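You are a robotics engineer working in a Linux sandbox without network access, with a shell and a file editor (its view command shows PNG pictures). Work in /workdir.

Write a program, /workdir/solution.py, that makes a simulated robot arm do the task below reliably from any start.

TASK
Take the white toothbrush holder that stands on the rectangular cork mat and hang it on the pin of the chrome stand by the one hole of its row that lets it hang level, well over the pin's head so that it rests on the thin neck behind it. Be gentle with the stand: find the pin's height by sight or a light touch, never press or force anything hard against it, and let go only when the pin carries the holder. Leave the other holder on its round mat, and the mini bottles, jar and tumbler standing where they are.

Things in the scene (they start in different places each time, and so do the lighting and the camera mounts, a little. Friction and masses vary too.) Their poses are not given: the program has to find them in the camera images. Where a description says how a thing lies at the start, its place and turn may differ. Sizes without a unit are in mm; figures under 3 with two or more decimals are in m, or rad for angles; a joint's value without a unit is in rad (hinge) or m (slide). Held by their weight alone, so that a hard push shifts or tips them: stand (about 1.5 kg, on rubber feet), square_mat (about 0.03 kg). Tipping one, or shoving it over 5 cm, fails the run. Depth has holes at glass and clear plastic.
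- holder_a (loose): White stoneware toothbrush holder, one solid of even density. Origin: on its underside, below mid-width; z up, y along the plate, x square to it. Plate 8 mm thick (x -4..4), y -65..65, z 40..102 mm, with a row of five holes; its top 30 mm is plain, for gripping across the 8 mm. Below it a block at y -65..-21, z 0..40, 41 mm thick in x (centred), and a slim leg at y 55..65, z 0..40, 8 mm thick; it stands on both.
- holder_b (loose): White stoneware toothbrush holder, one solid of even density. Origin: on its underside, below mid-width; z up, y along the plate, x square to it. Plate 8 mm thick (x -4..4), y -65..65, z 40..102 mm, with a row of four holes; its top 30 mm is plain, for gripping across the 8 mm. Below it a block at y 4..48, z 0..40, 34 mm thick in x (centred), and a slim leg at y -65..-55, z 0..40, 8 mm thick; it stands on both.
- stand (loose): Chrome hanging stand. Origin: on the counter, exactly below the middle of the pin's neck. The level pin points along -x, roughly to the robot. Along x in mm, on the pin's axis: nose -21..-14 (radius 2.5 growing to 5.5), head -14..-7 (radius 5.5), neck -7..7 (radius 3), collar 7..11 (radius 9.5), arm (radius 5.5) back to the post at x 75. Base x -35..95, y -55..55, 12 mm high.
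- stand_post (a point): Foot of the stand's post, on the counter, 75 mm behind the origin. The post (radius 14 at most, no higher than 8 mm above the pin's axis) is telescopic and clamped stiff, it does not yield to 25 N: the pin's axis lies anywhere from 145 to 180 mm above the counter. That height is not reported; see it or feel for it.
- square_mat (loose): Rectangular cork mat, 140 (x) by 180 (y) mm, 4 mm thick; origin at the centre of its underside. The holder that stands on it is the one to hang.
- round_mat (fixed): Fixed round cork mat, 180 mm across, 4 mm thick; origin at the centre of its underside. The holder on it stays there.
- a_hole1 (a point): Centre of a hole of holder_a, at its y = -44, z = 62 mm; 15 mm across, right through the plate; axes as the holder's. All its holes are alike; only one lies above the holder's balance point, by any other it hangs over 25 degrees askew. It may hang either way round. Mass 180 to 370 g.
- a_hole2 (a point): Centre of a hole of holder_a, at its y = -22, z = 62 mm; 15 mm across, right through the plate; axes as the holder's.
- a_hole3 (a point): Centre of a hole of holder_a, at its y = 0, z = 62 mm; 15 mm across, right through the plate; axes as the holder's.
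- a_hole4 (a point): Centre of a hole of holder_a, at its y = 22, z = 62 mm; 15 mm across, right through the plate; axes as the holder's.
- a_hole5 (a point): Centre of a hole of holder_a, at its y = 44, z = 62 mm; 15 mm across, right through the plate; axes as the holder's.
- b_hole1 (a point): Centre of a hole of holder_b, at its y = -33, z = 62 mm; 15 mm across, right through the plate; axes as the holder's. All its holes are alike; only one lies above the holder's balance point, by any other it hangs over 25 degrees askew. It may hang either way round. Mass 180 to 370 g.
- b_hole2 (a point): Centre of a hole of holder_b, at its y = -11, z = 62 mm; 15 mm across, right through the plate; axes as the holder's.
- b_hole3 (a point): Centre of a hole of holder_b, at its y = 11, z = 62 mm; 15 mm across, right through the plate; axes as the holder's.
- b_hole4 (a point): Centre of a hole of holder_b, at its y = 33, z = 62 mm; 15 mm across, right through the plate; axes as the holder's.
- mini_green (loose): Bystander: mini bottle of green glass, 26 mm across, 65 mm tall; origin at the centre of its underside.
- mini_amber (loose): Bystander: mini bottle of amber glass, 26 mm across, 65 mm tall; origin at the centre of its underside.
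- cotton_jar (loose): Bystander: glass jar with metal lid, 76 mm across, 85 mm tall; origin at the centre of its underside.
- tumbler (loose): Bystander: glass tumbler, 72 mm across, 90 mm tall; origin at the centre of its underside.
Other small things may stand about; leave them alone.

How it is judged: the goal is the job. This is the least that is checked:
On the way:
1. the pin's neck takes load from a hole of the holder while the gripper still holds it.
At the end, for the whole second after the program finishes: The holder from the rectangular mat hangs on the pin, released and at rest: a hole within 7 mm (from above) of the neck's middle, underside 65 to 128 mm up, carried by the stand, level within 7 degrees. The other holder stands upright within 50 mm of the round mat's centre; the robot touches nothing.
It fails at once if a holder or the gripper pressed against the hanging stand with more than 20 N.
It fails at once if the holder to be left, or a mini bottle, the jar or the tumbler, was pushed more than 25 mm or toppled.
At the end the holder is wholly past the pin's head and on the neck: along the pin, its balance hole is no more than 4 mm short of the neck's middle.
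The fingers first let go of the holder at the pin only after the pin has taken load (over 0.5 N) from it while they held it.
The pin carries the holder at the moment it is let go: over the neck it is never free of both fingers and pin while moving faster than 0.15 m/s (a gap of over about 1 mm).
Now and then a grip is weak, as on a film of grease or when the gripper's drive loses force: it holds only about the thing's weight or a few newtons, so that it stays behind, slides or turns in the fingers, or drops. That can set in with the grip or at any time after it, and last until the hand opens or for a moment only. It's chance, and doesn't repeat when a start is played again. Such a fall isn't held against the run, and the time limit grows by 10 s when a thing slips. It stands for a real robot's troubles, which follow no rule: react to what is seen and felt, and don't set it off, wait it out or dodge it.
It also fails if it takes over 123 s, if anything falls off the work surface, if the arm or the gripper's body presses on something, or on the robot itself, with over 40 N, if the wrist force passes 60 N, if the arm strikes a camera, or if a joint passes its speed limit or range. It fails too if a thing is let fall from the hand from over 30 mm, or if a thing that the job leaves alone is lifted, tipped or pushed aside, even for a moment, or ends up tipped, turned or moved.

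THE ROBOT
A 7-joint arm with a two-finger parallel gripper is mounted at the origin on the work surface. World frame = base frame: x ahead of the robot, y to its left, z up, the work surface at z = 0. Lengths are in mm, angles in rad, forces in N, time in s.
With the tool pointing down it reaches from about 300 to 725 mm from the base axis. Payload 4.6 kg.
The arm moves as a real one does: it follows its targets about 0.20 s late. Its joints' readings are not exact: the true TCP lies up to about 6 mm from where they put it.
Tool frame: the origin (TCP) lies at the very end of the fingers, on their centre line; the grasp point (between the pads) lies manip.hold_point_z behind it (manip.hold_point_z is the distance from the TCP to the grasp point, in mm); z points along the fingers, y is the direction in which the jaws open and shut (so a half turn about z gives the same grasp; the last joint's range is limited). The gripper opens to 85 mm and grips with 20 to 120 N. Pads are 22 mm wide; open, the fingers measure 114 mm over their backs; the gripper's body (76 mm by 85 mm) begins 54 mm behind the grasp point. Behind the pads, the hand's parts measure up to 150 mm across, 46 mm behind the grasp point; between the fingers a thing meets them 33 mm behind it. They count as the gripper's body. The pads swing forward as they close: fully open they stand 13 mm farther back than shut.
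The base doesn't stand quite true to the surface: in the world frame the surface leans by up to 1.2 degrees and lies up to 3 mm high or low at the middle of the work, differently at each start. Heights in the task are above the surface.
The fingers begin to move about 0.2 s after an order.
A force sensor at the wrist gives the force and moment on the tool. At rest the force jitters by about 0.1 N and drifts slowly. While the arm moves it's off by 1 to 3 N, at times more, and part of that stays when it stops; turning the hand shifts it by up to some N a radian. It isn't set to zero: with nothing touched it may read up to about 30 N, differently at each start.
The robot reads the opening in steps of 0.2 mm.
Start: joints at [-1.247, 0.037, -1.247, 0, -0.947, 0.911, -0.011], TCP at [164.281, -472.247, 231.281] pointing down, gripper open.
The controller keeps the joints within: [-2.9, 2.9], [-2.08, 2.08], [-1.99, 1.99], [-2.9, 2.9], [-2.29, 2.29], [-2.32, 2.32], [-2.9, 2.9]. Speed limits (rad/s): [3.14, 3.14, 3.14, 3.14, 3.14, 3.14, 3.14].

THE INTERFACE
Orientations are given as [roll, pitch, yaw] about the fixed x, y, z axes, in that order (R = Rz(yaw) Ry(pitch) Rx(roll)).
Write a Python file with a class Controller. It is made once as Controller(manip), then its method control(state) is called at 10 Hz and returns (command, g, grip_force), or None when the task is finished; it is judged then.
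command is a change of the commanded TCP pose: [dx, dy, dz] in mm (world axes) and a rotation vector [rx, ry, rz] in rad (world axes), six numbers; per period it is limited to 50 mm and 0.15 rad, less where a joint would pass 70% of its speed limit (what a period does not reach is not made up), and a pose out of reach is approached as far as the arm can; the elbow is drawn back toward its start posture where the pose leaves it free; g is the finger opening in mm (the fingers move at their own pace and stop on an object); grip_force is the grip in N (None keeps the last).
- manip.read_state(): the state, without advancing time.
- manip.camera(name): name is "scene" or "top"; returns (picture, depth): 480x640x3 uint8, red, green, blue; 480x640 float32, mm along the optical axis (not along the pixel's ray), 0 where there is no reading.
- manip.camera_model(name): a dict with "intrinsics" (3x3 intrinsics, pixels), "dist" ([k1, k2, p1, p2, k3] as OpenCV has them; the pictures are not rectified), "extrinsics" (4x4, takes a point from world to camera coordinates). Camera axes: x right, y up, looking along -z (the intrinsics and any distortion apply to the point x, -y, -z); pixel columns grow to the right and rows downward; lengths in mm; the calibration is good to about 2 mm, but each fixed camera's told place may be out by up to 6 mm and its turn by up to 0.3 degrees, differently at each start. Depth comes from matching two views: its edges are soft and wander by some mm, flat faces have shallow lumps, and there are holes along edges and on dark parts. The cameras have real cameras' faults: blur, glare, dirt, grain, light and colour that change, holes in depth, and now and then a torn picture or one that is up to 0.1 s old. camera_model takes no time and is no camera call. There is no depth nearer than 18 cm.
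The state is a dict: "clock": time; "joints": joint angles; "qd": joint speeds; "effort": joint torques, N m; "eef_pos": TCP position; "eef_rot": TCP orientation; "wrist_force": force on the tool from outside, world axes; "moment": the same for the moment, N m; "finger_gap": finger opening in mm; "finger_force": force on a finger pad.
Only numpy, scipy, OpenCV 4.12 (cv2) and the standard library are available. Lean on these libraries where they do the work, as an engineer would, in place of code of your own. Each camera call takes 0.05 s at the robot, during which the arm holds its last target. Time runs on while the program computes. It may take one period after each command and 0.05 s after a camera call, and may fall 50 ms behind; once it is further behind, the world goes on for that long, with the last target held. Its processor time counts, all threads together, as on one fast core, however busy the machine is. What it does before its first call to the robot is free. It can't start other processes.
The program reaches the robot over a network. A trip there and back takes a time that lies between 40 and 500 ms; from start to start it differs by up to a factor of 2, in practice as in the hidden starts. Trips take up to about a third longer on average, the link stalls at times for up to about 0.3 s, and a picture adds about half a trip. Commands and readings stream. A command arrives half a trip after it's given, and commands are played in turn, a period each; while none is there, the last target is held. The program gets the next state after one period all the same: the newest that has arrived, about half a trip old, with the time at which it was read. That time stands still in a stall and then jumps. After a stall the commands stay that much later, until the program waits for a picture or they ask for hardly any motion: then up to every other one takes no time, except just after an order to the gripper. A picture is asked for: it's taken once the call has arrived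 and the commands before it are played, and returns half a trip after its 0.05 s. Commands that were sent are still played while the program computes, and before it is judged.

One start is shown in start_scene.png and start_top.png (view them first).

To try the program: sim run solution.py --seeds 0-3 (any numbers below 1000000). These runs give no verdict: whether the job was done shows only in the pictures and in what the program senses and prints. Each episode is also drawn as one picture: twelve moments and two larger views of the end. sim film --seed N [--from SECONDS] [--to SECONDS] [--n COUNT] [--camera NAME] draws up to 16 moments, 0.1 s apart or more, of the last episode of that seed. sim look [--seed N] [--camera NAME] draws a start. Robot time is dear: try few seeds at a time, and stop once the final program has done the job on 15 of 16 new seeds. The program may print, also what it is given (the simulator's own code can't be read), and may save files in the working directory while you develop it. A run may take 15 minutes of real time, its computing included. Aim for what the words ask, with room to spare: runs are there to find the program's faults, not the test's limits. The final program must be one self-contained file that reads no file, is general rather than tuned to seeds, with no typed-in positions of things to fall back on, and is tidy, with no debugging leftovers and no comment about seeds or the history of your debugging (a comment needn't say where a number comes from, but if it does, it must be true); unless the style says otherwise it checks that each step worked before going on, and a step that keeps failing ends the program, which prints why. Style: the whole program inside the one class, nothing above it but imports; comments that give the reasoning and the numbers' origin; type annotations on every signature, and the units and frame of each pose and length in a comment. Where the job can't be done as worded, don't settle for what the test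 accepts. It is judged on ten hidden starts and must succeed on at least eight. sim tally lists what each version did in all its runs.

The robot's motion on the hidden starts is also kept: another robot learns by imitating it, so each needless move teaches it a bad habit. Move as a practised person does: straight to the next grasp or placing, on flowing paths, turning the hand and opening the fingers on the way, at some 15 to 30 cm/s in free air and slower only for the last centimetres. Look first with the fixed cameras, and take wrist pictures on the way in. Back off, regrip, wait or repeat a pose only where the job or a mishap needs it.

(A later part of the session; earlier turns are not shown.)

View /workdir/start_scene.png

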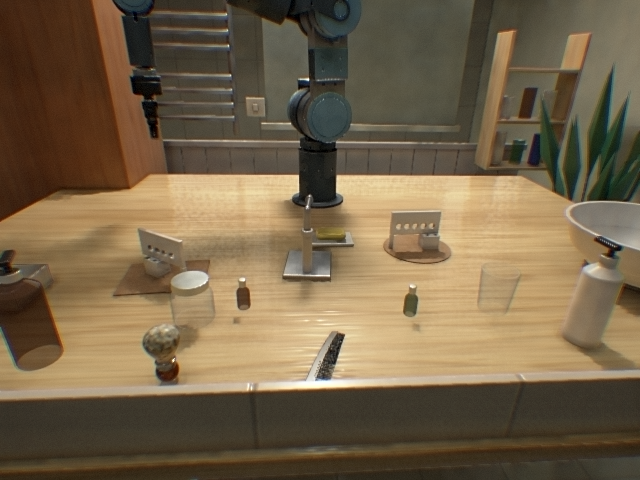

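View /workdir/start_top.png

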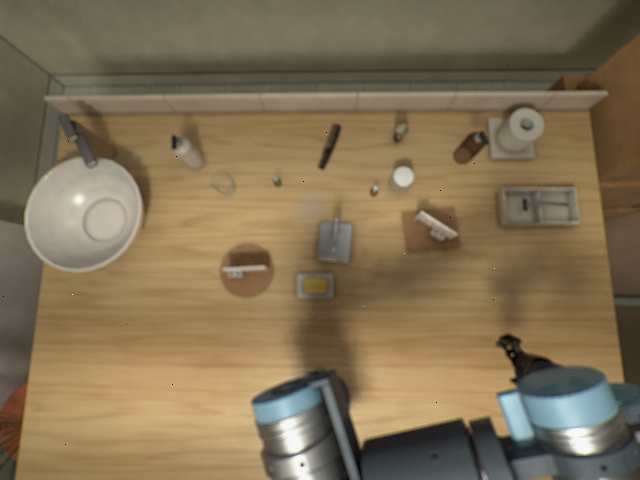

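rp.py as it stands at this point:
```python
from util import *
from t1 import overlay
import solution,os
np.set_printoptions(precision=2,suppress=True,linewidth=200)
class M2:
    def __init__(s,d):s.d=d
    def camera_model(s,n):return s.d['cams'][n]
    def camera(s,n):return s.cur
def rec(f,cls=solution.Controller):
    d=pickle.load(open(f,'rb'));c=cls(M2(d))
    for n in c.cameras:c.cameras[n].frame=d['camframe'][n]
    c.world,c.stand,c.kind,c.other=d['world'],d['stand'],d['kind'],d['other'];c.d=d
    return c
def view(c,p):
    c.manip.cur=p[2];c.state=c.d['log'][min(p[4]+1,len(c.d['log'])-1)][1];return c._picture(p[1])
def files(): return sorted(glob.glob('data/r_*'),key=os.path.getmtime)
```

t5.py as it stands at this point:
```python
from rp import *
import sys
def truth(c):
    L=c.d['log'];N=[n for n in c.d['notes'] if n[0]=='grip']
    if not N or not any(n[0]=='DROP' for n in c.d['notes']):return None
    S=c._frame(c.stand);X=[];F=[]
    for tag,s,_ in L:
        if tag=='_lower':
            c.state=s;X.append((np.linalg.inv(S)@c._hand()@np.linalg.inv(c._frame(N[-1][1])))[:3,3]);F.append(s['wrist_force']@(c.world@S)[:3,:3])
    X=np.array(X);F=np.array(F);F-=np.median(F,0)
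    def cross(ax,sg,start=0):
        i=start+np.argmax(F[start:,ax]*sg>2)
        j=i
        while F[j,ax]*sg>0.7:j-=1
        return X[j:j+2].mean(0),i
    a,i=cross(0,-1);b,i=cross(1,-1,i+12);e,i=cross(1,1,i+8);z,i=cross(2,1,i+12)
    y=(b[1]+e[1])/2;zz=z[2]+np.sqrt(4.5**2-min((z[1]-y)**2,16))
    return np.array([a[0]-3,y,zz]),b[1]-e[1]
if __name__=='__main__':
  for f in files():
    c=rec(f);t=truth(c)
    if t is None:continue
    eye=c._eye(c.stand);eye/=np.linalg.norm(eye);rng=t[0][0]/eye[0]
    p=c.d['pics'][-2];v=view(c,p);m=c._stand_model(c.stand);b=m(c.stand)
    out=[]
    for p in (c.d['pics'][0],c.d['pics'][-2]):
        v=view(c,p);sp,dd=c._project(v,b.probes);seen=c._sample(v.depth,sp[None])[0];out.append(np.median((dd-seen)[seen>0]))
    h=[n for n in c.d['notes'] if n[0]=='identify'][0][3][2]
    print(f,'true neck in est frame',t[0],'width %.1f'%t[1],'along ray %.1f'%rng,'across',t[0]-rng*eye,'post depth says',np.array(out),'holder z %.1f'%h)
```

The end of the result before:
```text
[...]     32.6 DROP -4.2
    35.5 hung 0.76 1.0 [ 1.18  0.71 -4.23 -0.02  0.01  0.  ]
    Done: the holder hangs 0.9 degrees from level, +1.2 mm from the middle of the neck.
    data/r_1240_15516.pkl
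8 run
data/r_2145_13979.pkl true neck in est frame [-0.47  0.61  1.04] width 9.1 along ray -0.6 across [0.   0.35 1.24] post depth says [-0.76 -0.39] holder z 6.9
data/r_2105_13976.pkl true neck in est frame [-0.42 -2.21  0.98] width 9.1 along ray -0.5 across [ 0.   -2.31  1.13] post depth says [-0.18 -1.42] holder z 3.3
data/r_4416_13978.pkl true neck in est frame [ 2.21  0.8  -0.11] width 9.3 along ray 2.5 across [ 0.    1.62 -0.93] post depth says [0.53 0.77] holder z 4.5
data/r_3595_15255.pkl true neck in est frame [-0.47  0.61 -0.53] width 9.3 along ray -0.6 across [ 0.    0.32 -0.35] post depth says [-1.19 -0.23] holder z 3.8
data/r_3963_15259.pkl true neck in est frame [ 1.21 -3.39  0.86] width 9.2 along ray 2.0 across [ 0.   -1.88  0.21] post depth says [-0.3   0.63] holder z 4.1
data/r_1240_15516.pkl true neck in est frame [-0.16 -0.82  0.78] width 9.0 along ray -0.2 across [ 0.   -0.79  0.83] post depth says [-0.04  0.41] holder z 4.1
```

```bash
cd /workdir; export OMP_NUM_THREADS=1 OPENBLAS_NUM_THREADS=1; cat > t6.py <<'E'
from rp import *
from t5 import truth
import sys
CASES=[]
for f in sorted(glob.glob('old/r_*'))+files():
    c=rec(f);t=truth(c)
    if t is None:continue
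    grip=c._frame([n for n in c.d['notes'] if n[0]=='grip'][-1][1])
    Hw=c.world@c._frame(c.stand)@c._shifted(grip,t[0])
    CASES.append((f,c.d,Hw,grip))
def run(cls,draw=False):
    E=[];ims=[]
    for f,d,Hw,grip in CASES:
        c=cls(M2(d));c.d=d;c.kind=d['kind'];v0=view(c,d['pics'][0]);c._level(v0)
        c.world=d['world']@d['camframe']['scene']@np.linalg.inv(c.cameras['scene'].frame)
        c.stand=d['stand'].copy()
        s0=c._fit(v0,c._stand_model(c.stand),c.stand,[8,8,8,0,0,.1],4).pose;d0=c.dbg
        p=d['pics'][-2];v=view(c,p)
        c._hole([n for n in d['notes'] if n[0]=='identify'][-1][3])
        hand=c._hand();held=c._fit_holder(v,hand@np.linalg.inv(grip),[4,7,9,.15,.003,.008],9);d1=c.dbg
        s1=c._fit(v,c._stand_model(s0),s0,[3,3,1.5,0,0,.03],0).pose
        g=np.linalg.inv(c._hole(held.pose,True))@hand
        e=[(np.linalg.inv(c.world@c._frame(s))@Hw@np.linalg.inv(g))[:3,3] for s in(s0,s1,(s0+s1)/2)]
        E.append(e)
        if draw:
            c.dbg=tuple(x[:30] for x in d0);a=overlay(c,d['pics'][0][2][0],20,20,7);c.dbg=d1;ims.append(np.vstack([a,cv2.resize(overlay(c,p[2][0],41,41,7),None,fx=1,fy=1)[:574,:574][:, :287],]) if 0 else np.hstack([cv2.copyMakeBorder(a,0,280,0,0,0),overlay(c,p[2][0],40,40,7)]))
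            print(f,np.array(e).ravel(),'eye',c._eye(s0)/np.linalg.norm(c._eye(s0)))
    E=np.array(E);return E,ims
if __name__=='__main__':
    E,ims=run(solution.Controller,True);print(E.mean(0),E.std(0))
    cv2.imwrite('pics/a.png',np.vstack([np.hstack([ims[5],ims[6]]),np.hstack([ims[8],ims[7]]),np.hstack([ims[4],ims[9]])]))
E
python3 t6.py
```

View /workdir/pics/a.png

```text
old/r_1378_10533.pkl [-0.68  1.3   1.01 -0.63  1.32  1.09 -0.66  1.31  1.05] eye [ 0.83 -0.42  0.37]
old/r_2531_10532.pkl [-0.37  0.81  0.64 -0.89  1.28  0.05 -0.63  1.05  0.34] eye [ 0.91 -0.23  0.35]
old/r_285_10534.pkl [-2.35  0.23  0.15 -2.04  0.07 -0.05 -2.2   0.15  0.05] eye [0.91 0.19 0.37]
old/r_5314_10536.pkl [ 1.69 -1.08  2.6   1.32 -0.63  2.33  1.5  -0.86  2.46] eye [0.95 0.03 0.32]
data/r_2145_13979.pkl [-0.4   0.86  1.22 -0.51  0.83  1.17 -0.46  0.84  1.2 ] eye [ 0.83 -0.45  0.34]
data/r_2105_13976.pkl [-0.88 -1.92  1.13 -0.33 -2.68  0.89 -0.61 -2.3   1.01] eye [ 0.92 -0.22  0.33]
data/r_4416_13978.pkl [ 2.35  0.68  0.02  2.31  1.17 -0.08  2.33  0.92 -0.03] eye [ 0.89 -0.33  0.33]
data/r_3595_15255.pkl [-0.27  0.34 -0.28 -0.55  1.11 -0.63 -0.41  0.72 -0.46] eye [ 0.81 -0.5   0.3 ]
data/r_3963_15259.pkl [ 1.15 -3.8   1.08  0.91 -3.72  0.99  1.03 -3.76  1.03] eye [ 0.59 -0.74  0.32]
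data/r_1240_15516.pkl [-0.2  -0.39  1.34 -0.31 -1.32  0.15 -0.26 -0.86  0.75] eye [0.94 0.12 0.31]
[[ 0.   -0.3   0.89]
 [-0.07 -0.26  0.59]
 [-0.04 -0.28  0.74]] [[1.3  1.49 0.78]
 [1.18 1.71 0.82]
 [1.23 1.58 0.78]]
```

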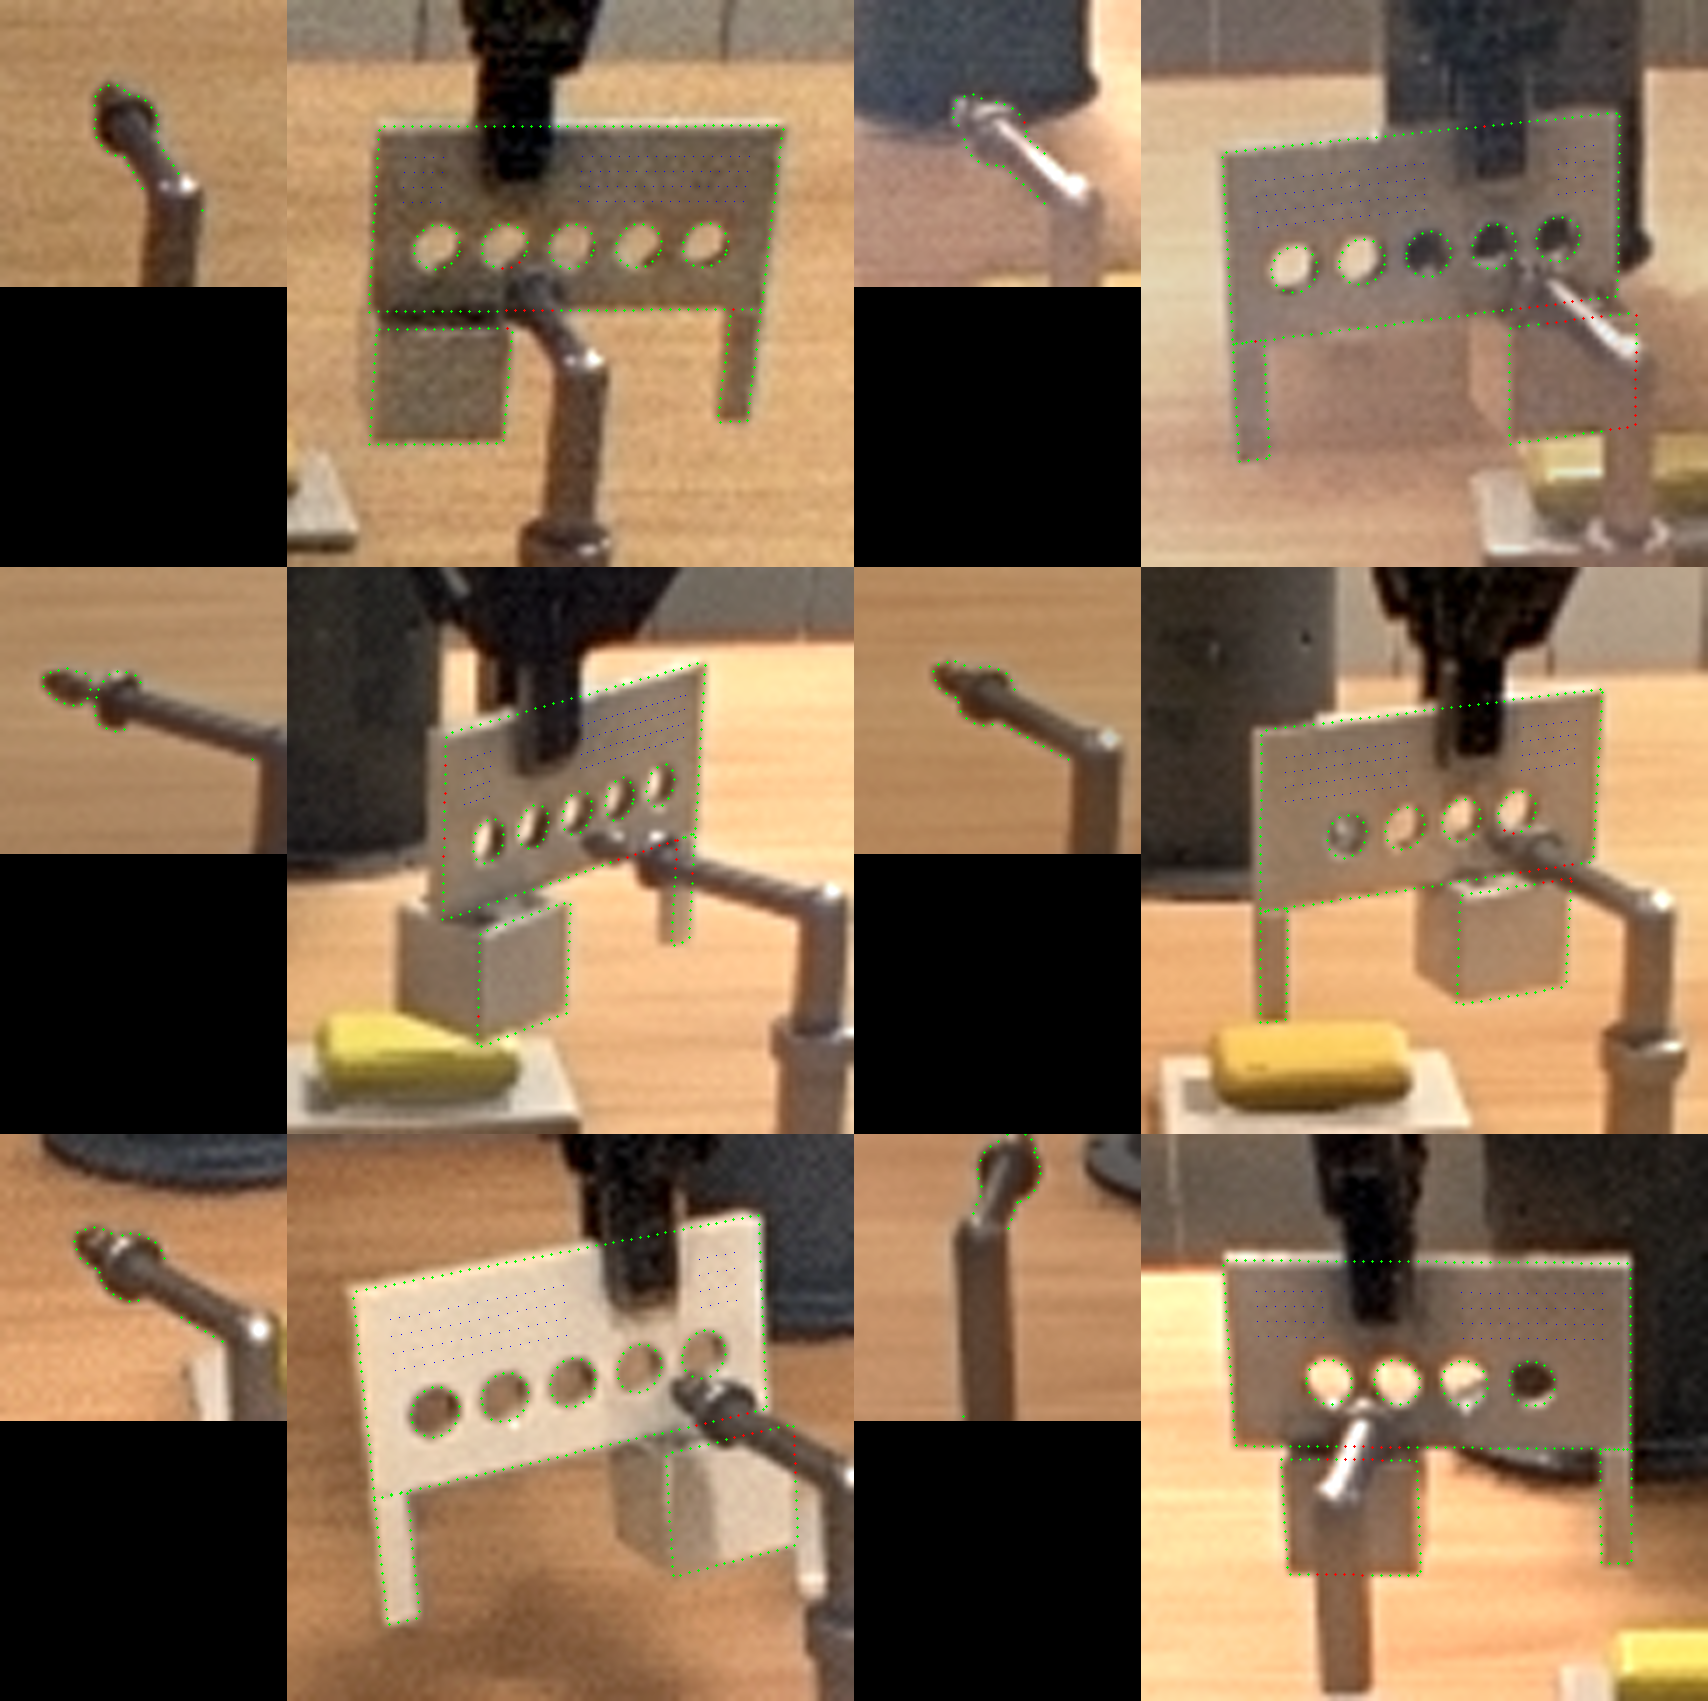

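```bash
cd /workdir; cat > t7.py <<'E'
from rp import *
for f in ['data/r_2105_13976.pkl','data/r_3963_15259.pkl']:
    d=pickle.load(open(f,'rb'));L=d['log'];i=d['pics'][-2][4]
    for k in range(i-9,i+6):
        t,s,T=L[k];print(k-i,t,'%.2f'%s['clock'],s['eef_pos']-L[i-1][2][:3,3],T[:3,3]-L[i-1][2][:3,3],s['qd'][[0,1,2,6]])
    print([n for n in d['notes'] if n[0]=='look'])
for f in ['data/r_4104_13974.pkl','data/r_691_14987.pkl']:
    d=pickle.load(open(f,'rb'));L=d['log'];i=[k for k,l in enumerate(L) if l[1]['finger_force']>1][0]
    for t,s,T in L[i-2:i+42]:print(t,'%.2f'%s['clock'],'%.1f %.1f'%(s['eef_pos'][2],T[2,3]),s['wrist_force']-L[i-4][1]['wrist_force'],'%.1f %.1f'%(s['finger_gap'],s['finger_force']))
E
python3 t7.py
```

```text
-9 _carry 7.96 [-128.3  -209.99   -1.41] [-44.99 -63.62  -0.76] [0.63 0.1  0.08 0.51]
-8 _carry 8.05 [-118.1  -188.69   -1.13] [-30.72 -42.85  -0.51] [0.62 0.18 0.14 0.49]
-7 _carry 8.15 [-106.22 -165.79   -0.77] [-18.79 -25.93  -0.31] [0.59 0.25 0.2  0.47]
-6 _carry 8.25 [ -93.66 -143.21   -0.42] [ -9.69 -13.27  -0.16] [0.57 0.31 0.25 0.44]
-5 _carry 8.36 [ -79.37 -119.09   -0.05] [-3.83 -5.23 -0.06] [0.53 0.38 0.31 0.4 ]
-4 _carry 8.46 [-65.64 -97.09   0.32] [0. 0. 0.] [0.5  0.42 0.36 0.37]
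-3 _thread 8.56 [-51.55 -75.45   0.67] [0. 0. 0.] [0.46 0.46 0.4  0.33]
-2 _thread 8.65 [-38.86 -56.48   0.94] [0. 0. 0.] [0.4  0.45 0.4  0.28]
-1 _thread 8.76 [-25.54 -36.76   1.1 ] [0. 0. 0.] [0.31 0.4  0.37 0.21]
0 _thread 8.84 [-17.14 -24.44   1.15] [ 2.31 -0.22 -0.01] [0.24 0.33 0.3  0.16]
1 _thread 9.57 [-0.06 -0.34  0.3 ] [ 5.86 -0.56 -0.02] [ 0.  0. -0.  0.]
2 _thread 9.68 [-0.   -0.28  0.28] [ 9.42 -0.9  -0.03] [ 0.  0.  0. -0.]
3 _thread 9.78 [ 0.01 -0.25  0.26] [12.97 -1.24 -0.03] [0. 0. 0. 0.]
4 _thread 9.88 [ 0.05 -0.22  0.26] [15.28 -1.47 -0.04] [0.   0.01 0.01 0.  ]
5 _thread 9.98 [ 0.65 -0.13  0.28] [16.07 -1.47 -0.04] [0.   0.03 0.04 0.  ]
[('look', array([ 0.02, -0.33,  0.57]), np.float64(0.004952526070949509)), ('look', array([-0.18, -0.49,  0.36]), np.float64(0.007211723032640444)), ('look', array([ 0.1 , -0.29,  0.1 ]), np.float64(0.002571881671179184))]
-9 _carry 7.90 [ -56.95 -236.43    0.51] [-25.28 -71.89  -0.37] [ 0.46 -0.35 -0.3  -0.14]
-8 _carry 7.99 [ -56.68 -214.08    0.73] [-17.36 -48.34  -0.25] [ 0.5  -0.24 -0.2  -0.1 ]
-7 _carry 8.10 [ -53.6  -187.79    0.88] [-10.69 -29.32  -0.15] [ 0.54 -0.13 -0.11 -0.06]
-6 _carry 8.20 [ -48.9  -163.12    1.01] [ -5.54 -15.02  -0.08] [ 0.56 -0.05 -0.04 -0.05]
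-5 _carry 8.30 [ -43.22 -138.33    1.04] [-2.14 -5.78 -0.03] [ 0.57  0.01  0.   -0.05]
-4 _carry 8.40 [ -37.03 -113.57    0.72] [0. 0. 0.] [ 0.56  0.09  0.07 -0.05]
-3 _thread 8.50 [-29.6  -89.16   0.88] [0. 0. 0.] [ 0.55  0.16  0.13 -0.06]
-2 _thread 8.59 [-22.68 -67.55   1.04] [0. 0. 0.] [ 0.5   0.19  0.16 -0.07]
-1 _thread 8.69 [-15.75 -46.44   1.14] [0. 0. 0.] [ 0.42  0.19  0.16 -0.07]
0 _thread 8.79 [ -9.95 -29.19   1.22] [ 1.38  1.72 -0.09] [ 0.32  0.17  0.14 -0.06]
1 _thread 9.55 [-0.01 -0.33  0.29] [ 3.55  4.41 -0.24] [ 0. -0.  0. -0.]
2 _thread 9.65 [-0.   -0.29  0.27] [ 5.72  7.1  -0.38] [ 0. -0.  0. -0.]
3 _thread 9.75 [ 0.01 -0.25  0.26] [ 7.89  9.79 -0.53] [-0. -0.  0.  0.]
4 _thread 9.84 [ 0.02 -0.23  0.27] [ 9.27 11.51 -0.62] [-0. -0. -0. -0.]
5 _thread 9.95 [0.19 0.01 0.24] [ 9.86 12.02 -0.62] [ 0.01  0.02  0.01 -0.  ]
[('look', array([-0.02, -0.35,  0.56]), np.float64(0.004085039237141874)), ('look', array([-0.1 , -0.62,  0.33]), np.float64(0.0032661920856832606)), ('look', array([ 0.06, -0.02,  0.16]), np.float64(0.003745979717796231))]
_pick 6.75 83.6 82.8 [-0.27  0.09 -0.03] 21.7 0.0
_pick 6.83 83.5 82.8 [-2.47  0.95  0.06] 9.1 0.1
_pick 6.93 83.5 82.8 [0.46 0.52 9.9 ] 6.5 70.8
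_pick 7.05 83.4 82.8 [-0.31 -0.13  7.43] 6.5 70.8
_pick 7.15 83.1 82.8 [ 0.34 -0.46  1.54] 7.7 13.2
_pick 7.25 82.8 82.8 [ 0.64 -0.33  1.01] 7.8 9.3
_pick 7.35 82.7 82.8 [ 0.64 -0.31  1.01] 7.8 9.2
_pick 7.45 82.6 82.8 [ 0.12 -0.29 -0.33] 7.8 9.1
_pick 7.55 82.7 82.8 [ 0.18 -0.05 -0.5 ] 7.8 9.0
_pick 7.65 82.8 82.8 [ 0.02  0.16 -0.58] 7.8 9.0
_pick 7.73 82.9 82.8 [-0.17  0.12 -0.58] 7.8 8.9
_pick 7.85 83.0 82.8 [-0.03  0.12  0.26] 16.1 0.0
_pick 7.95 83.1 82.8 [-0.11  0.36 -0.03] 24.9 0.0
_pick 8.04 83.1 82.8 [-0.16  0.16 -0.04] 24.9 0.0
_pick 8.15 83.1 82.8 [-0.3   0.21  0.1 ] 24.9 0.0
_pick 8.24 83.1 82.8 [-0.09  0.15  0.02] 24.9 0.0
_pick 8.33 83.1 82.8 [-0.14  0.44  0.24] 24.9 0.0
_pick 8.45 83.1 82.8 [-0.07  0.26 -0.  ] 24.9 0.0
_pick 8.55 83.1 82.8 [-0.09  0.17 -0.01] 16.6 0.0
_pick 8.65 83.3 82.8 [-0.66  0.46  0.66] 6.5 69.5
_pick 8.75 83.3 82.8 [-0.09  0.27  3.13] 6.5 69.8
_carry 8.85 83.3 86.4 [-0.15  0.16  3.46] 6.5 69.9
_recover 8.95 83.1 86.4 [ 0.16 -0.21  2.09] 7.5 22.4
_recover 9.03 83.1 86.4 [ 0.48 -0.31  2.27] 7.5 21.5
_recover 9.12 83.1 86.4 [ 0.46 -0.45  2.21] 7.5 21.4
_recover 9.23 83.1 86.4 [ 0.54 -0.39  2.34] 7.5 21.4
_recover 9.35 83.1 86.4 [ 0.11 -0.41  1.94] 7.5 21.3
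_recover 9.44 83.4 86.4 [ 0.06  0.11 -1.59] 7.5 20.7
_recover 9.54 84.6 86.4 [-0.29 -0.04 -0.93] 7.5 19.8
_recover 9.65 85.4 86.4 [-0.03 -0.24 -1.22] 7.5 19.3
_recover 9.73 85.8 86.4 [-0.12 -0.2  -1.18] 7.5 19.0
_recover 9.84 86.2 86.4 [-0.18 -0.08 -1.24] 7.5 18.8
_recover 10.66 86.6 86.4 [-0.13 -0.04 -1.49] 7.5 20.8
_recover 10.76 86.6 86.4 [-0.11  0.03 -1.35] 7.5 20.8
_recover 10.84 86.6 86.4 [-0.19 -0.16 -1.42] 7.5 20.8
_recover 10.96 86.6 86.4 [-0.3  -0.   -1.41] 7.5 20.8
_recover 11.05 86.6 86.4 [-0.33  0.02 -1.45] 7.5 20.8
_recover 11.16 86.6 86.4 [-0.29 -0.   -1.45] 7.5 20.8
_recover 11.26 86.6 86.4 [-0.26 -0.04 -1.28] 7.5 20.8
_recover 11.35 86.6 86.4 [-0.21 -0.17 -1.75] 7.5 20.8
_recover 11.46 86.6 86.4 [-0.15 -0.08 -1.49] 7.5 20.8
_recover 12.24 86.7 86.4 [-0.11  0.46 -1.15] 7.5 20.9
_recover 12.37 86.7 86.4 [-0.1   0.27 -0.76] 7.5 20.9
_recover 12.46 86.7 86.4 [-0.16  0.29 -0.91] 7.5 20.9
_pick 8.57 82.3 80.7 [-0.6  -0.02  0.05] 40.3 0.0
_pick 8.70 81.5 80.7 [-1.55 -0.37  1.34] 20.5 0.5
_pick 8.78 81.3 80.7 [0.28 0.46 1.47] 9.3 4.7
_pick 8.88 81.1 80.7 [0.   0.23 0.13] 6.4 71.7
_pick 9.00 81.1 80.7 [-0.13  0.12  0.17] 6.4 71.7
_carry 9.09 81.1 84.3 [-0.06  0.09  0.43] 6.4 71.7
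_carry 9.18 81.0 92.9 [0.08 0.06 0.52] 6.4 71.8
_carry 9.28 81.0 106.7 [-2.35 -1.02 -1.04] 6.4 71.5
_recover 9.38 80.9 106.7 [-0.17  0.01 -1.09] 7.5 26.6
_recover 9.50 80.9 106.7 [-0.02  0.   -0.58] 7.7 19.0
_recover 9.59 80.9 106.7 [ 0.24  0.44 -0.7 ] 7.7 18.9
_recover 9.69 80.9 106.7 [ 0.14  0.55 -0.71] 7.7 18.9
_recover 9.80 81.0 106.7 [ 0.07  0.2  -1.29] 7.7 18.8
_recover 9.90 84.3 106.7 [ 0.06 -0.18 -2.54] 6.2 73.9
_recover 9.99 91.6 106.7 [-0.25 -0.19 -2.83] 6.2 73.9
_recover 10.10 101.0 106.7 [-0.29  0.21 -1.49] 6.2 73.9
_recover 10.19 104.6 106.7 [-0.39  0.06 -2.06] 6.2 73.9
_recover 10.30 106.0 106.7 [-0.19  0.15 -2.  ] 6.2 73.9
_recover 11.27 107.0 106.7 [-0.22  0.28 -2.31] 6.2 73.9
_recover 11.36 107.0 106.7 [-0.21 -0.18 -2.48] 6.2 73.9
_recover 11.43 107.0 106.7 [-0.43  0.16 -2.26] 6.2 73.9
_recover 11.56 107.0 106.7 [-0.22  0.1  -2.29] 6.2 73.9
_recover 11.63 107.0 106.7 [-0.32  0.11 -2.18] 6.2 73.9
_recover 11.76 107.0 106.7 [-0.22  0.07 -2.29] 6.2 73.9
_recover 11.87 107.0 106.7 [-0.39 -0.08 -2.39] 6.2 73.9
_recover 11.97 107.0 106.7 [-0.36 -0.04 -2.37] 6.2 73.9
_recover 12.07 107.0 106.7 [-0.29  0.09 -2.13] 6.2 73.9
_recover 13.03 107.0 106.7 [-0.11 -0.03 -2.09] 6.2 73.9
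_recover 13.12 107.0 106.7 [-0.15 -0.14 -2.23] 6.2 73.9
_recover 13.22 107.0 106.7 [-0.25  0.   -2.08] 6.2 73.9
_recover 13.32 107.0 106.7 [-0.24  0.16 -2.1 ] 6.2 73.9
_recover 13.43 107.0 106.7 [-0.41  0.23 -2.19] 6.2 73.9
_recover 13.51 107.0 106.7 [-0.14  0.15 -2.38] 6.2 73.9
_recover 13.62 107.0 106.7 [-0.11  0.13 -2.17] 6.2 73.9
_recover 13.72 107.0 106.7 [-0.22  0.03 -2.23] 6.2 73.9
 13.82 107.0 106.7 [-0.36  0.2  -2.16] 6.2 73.9
```

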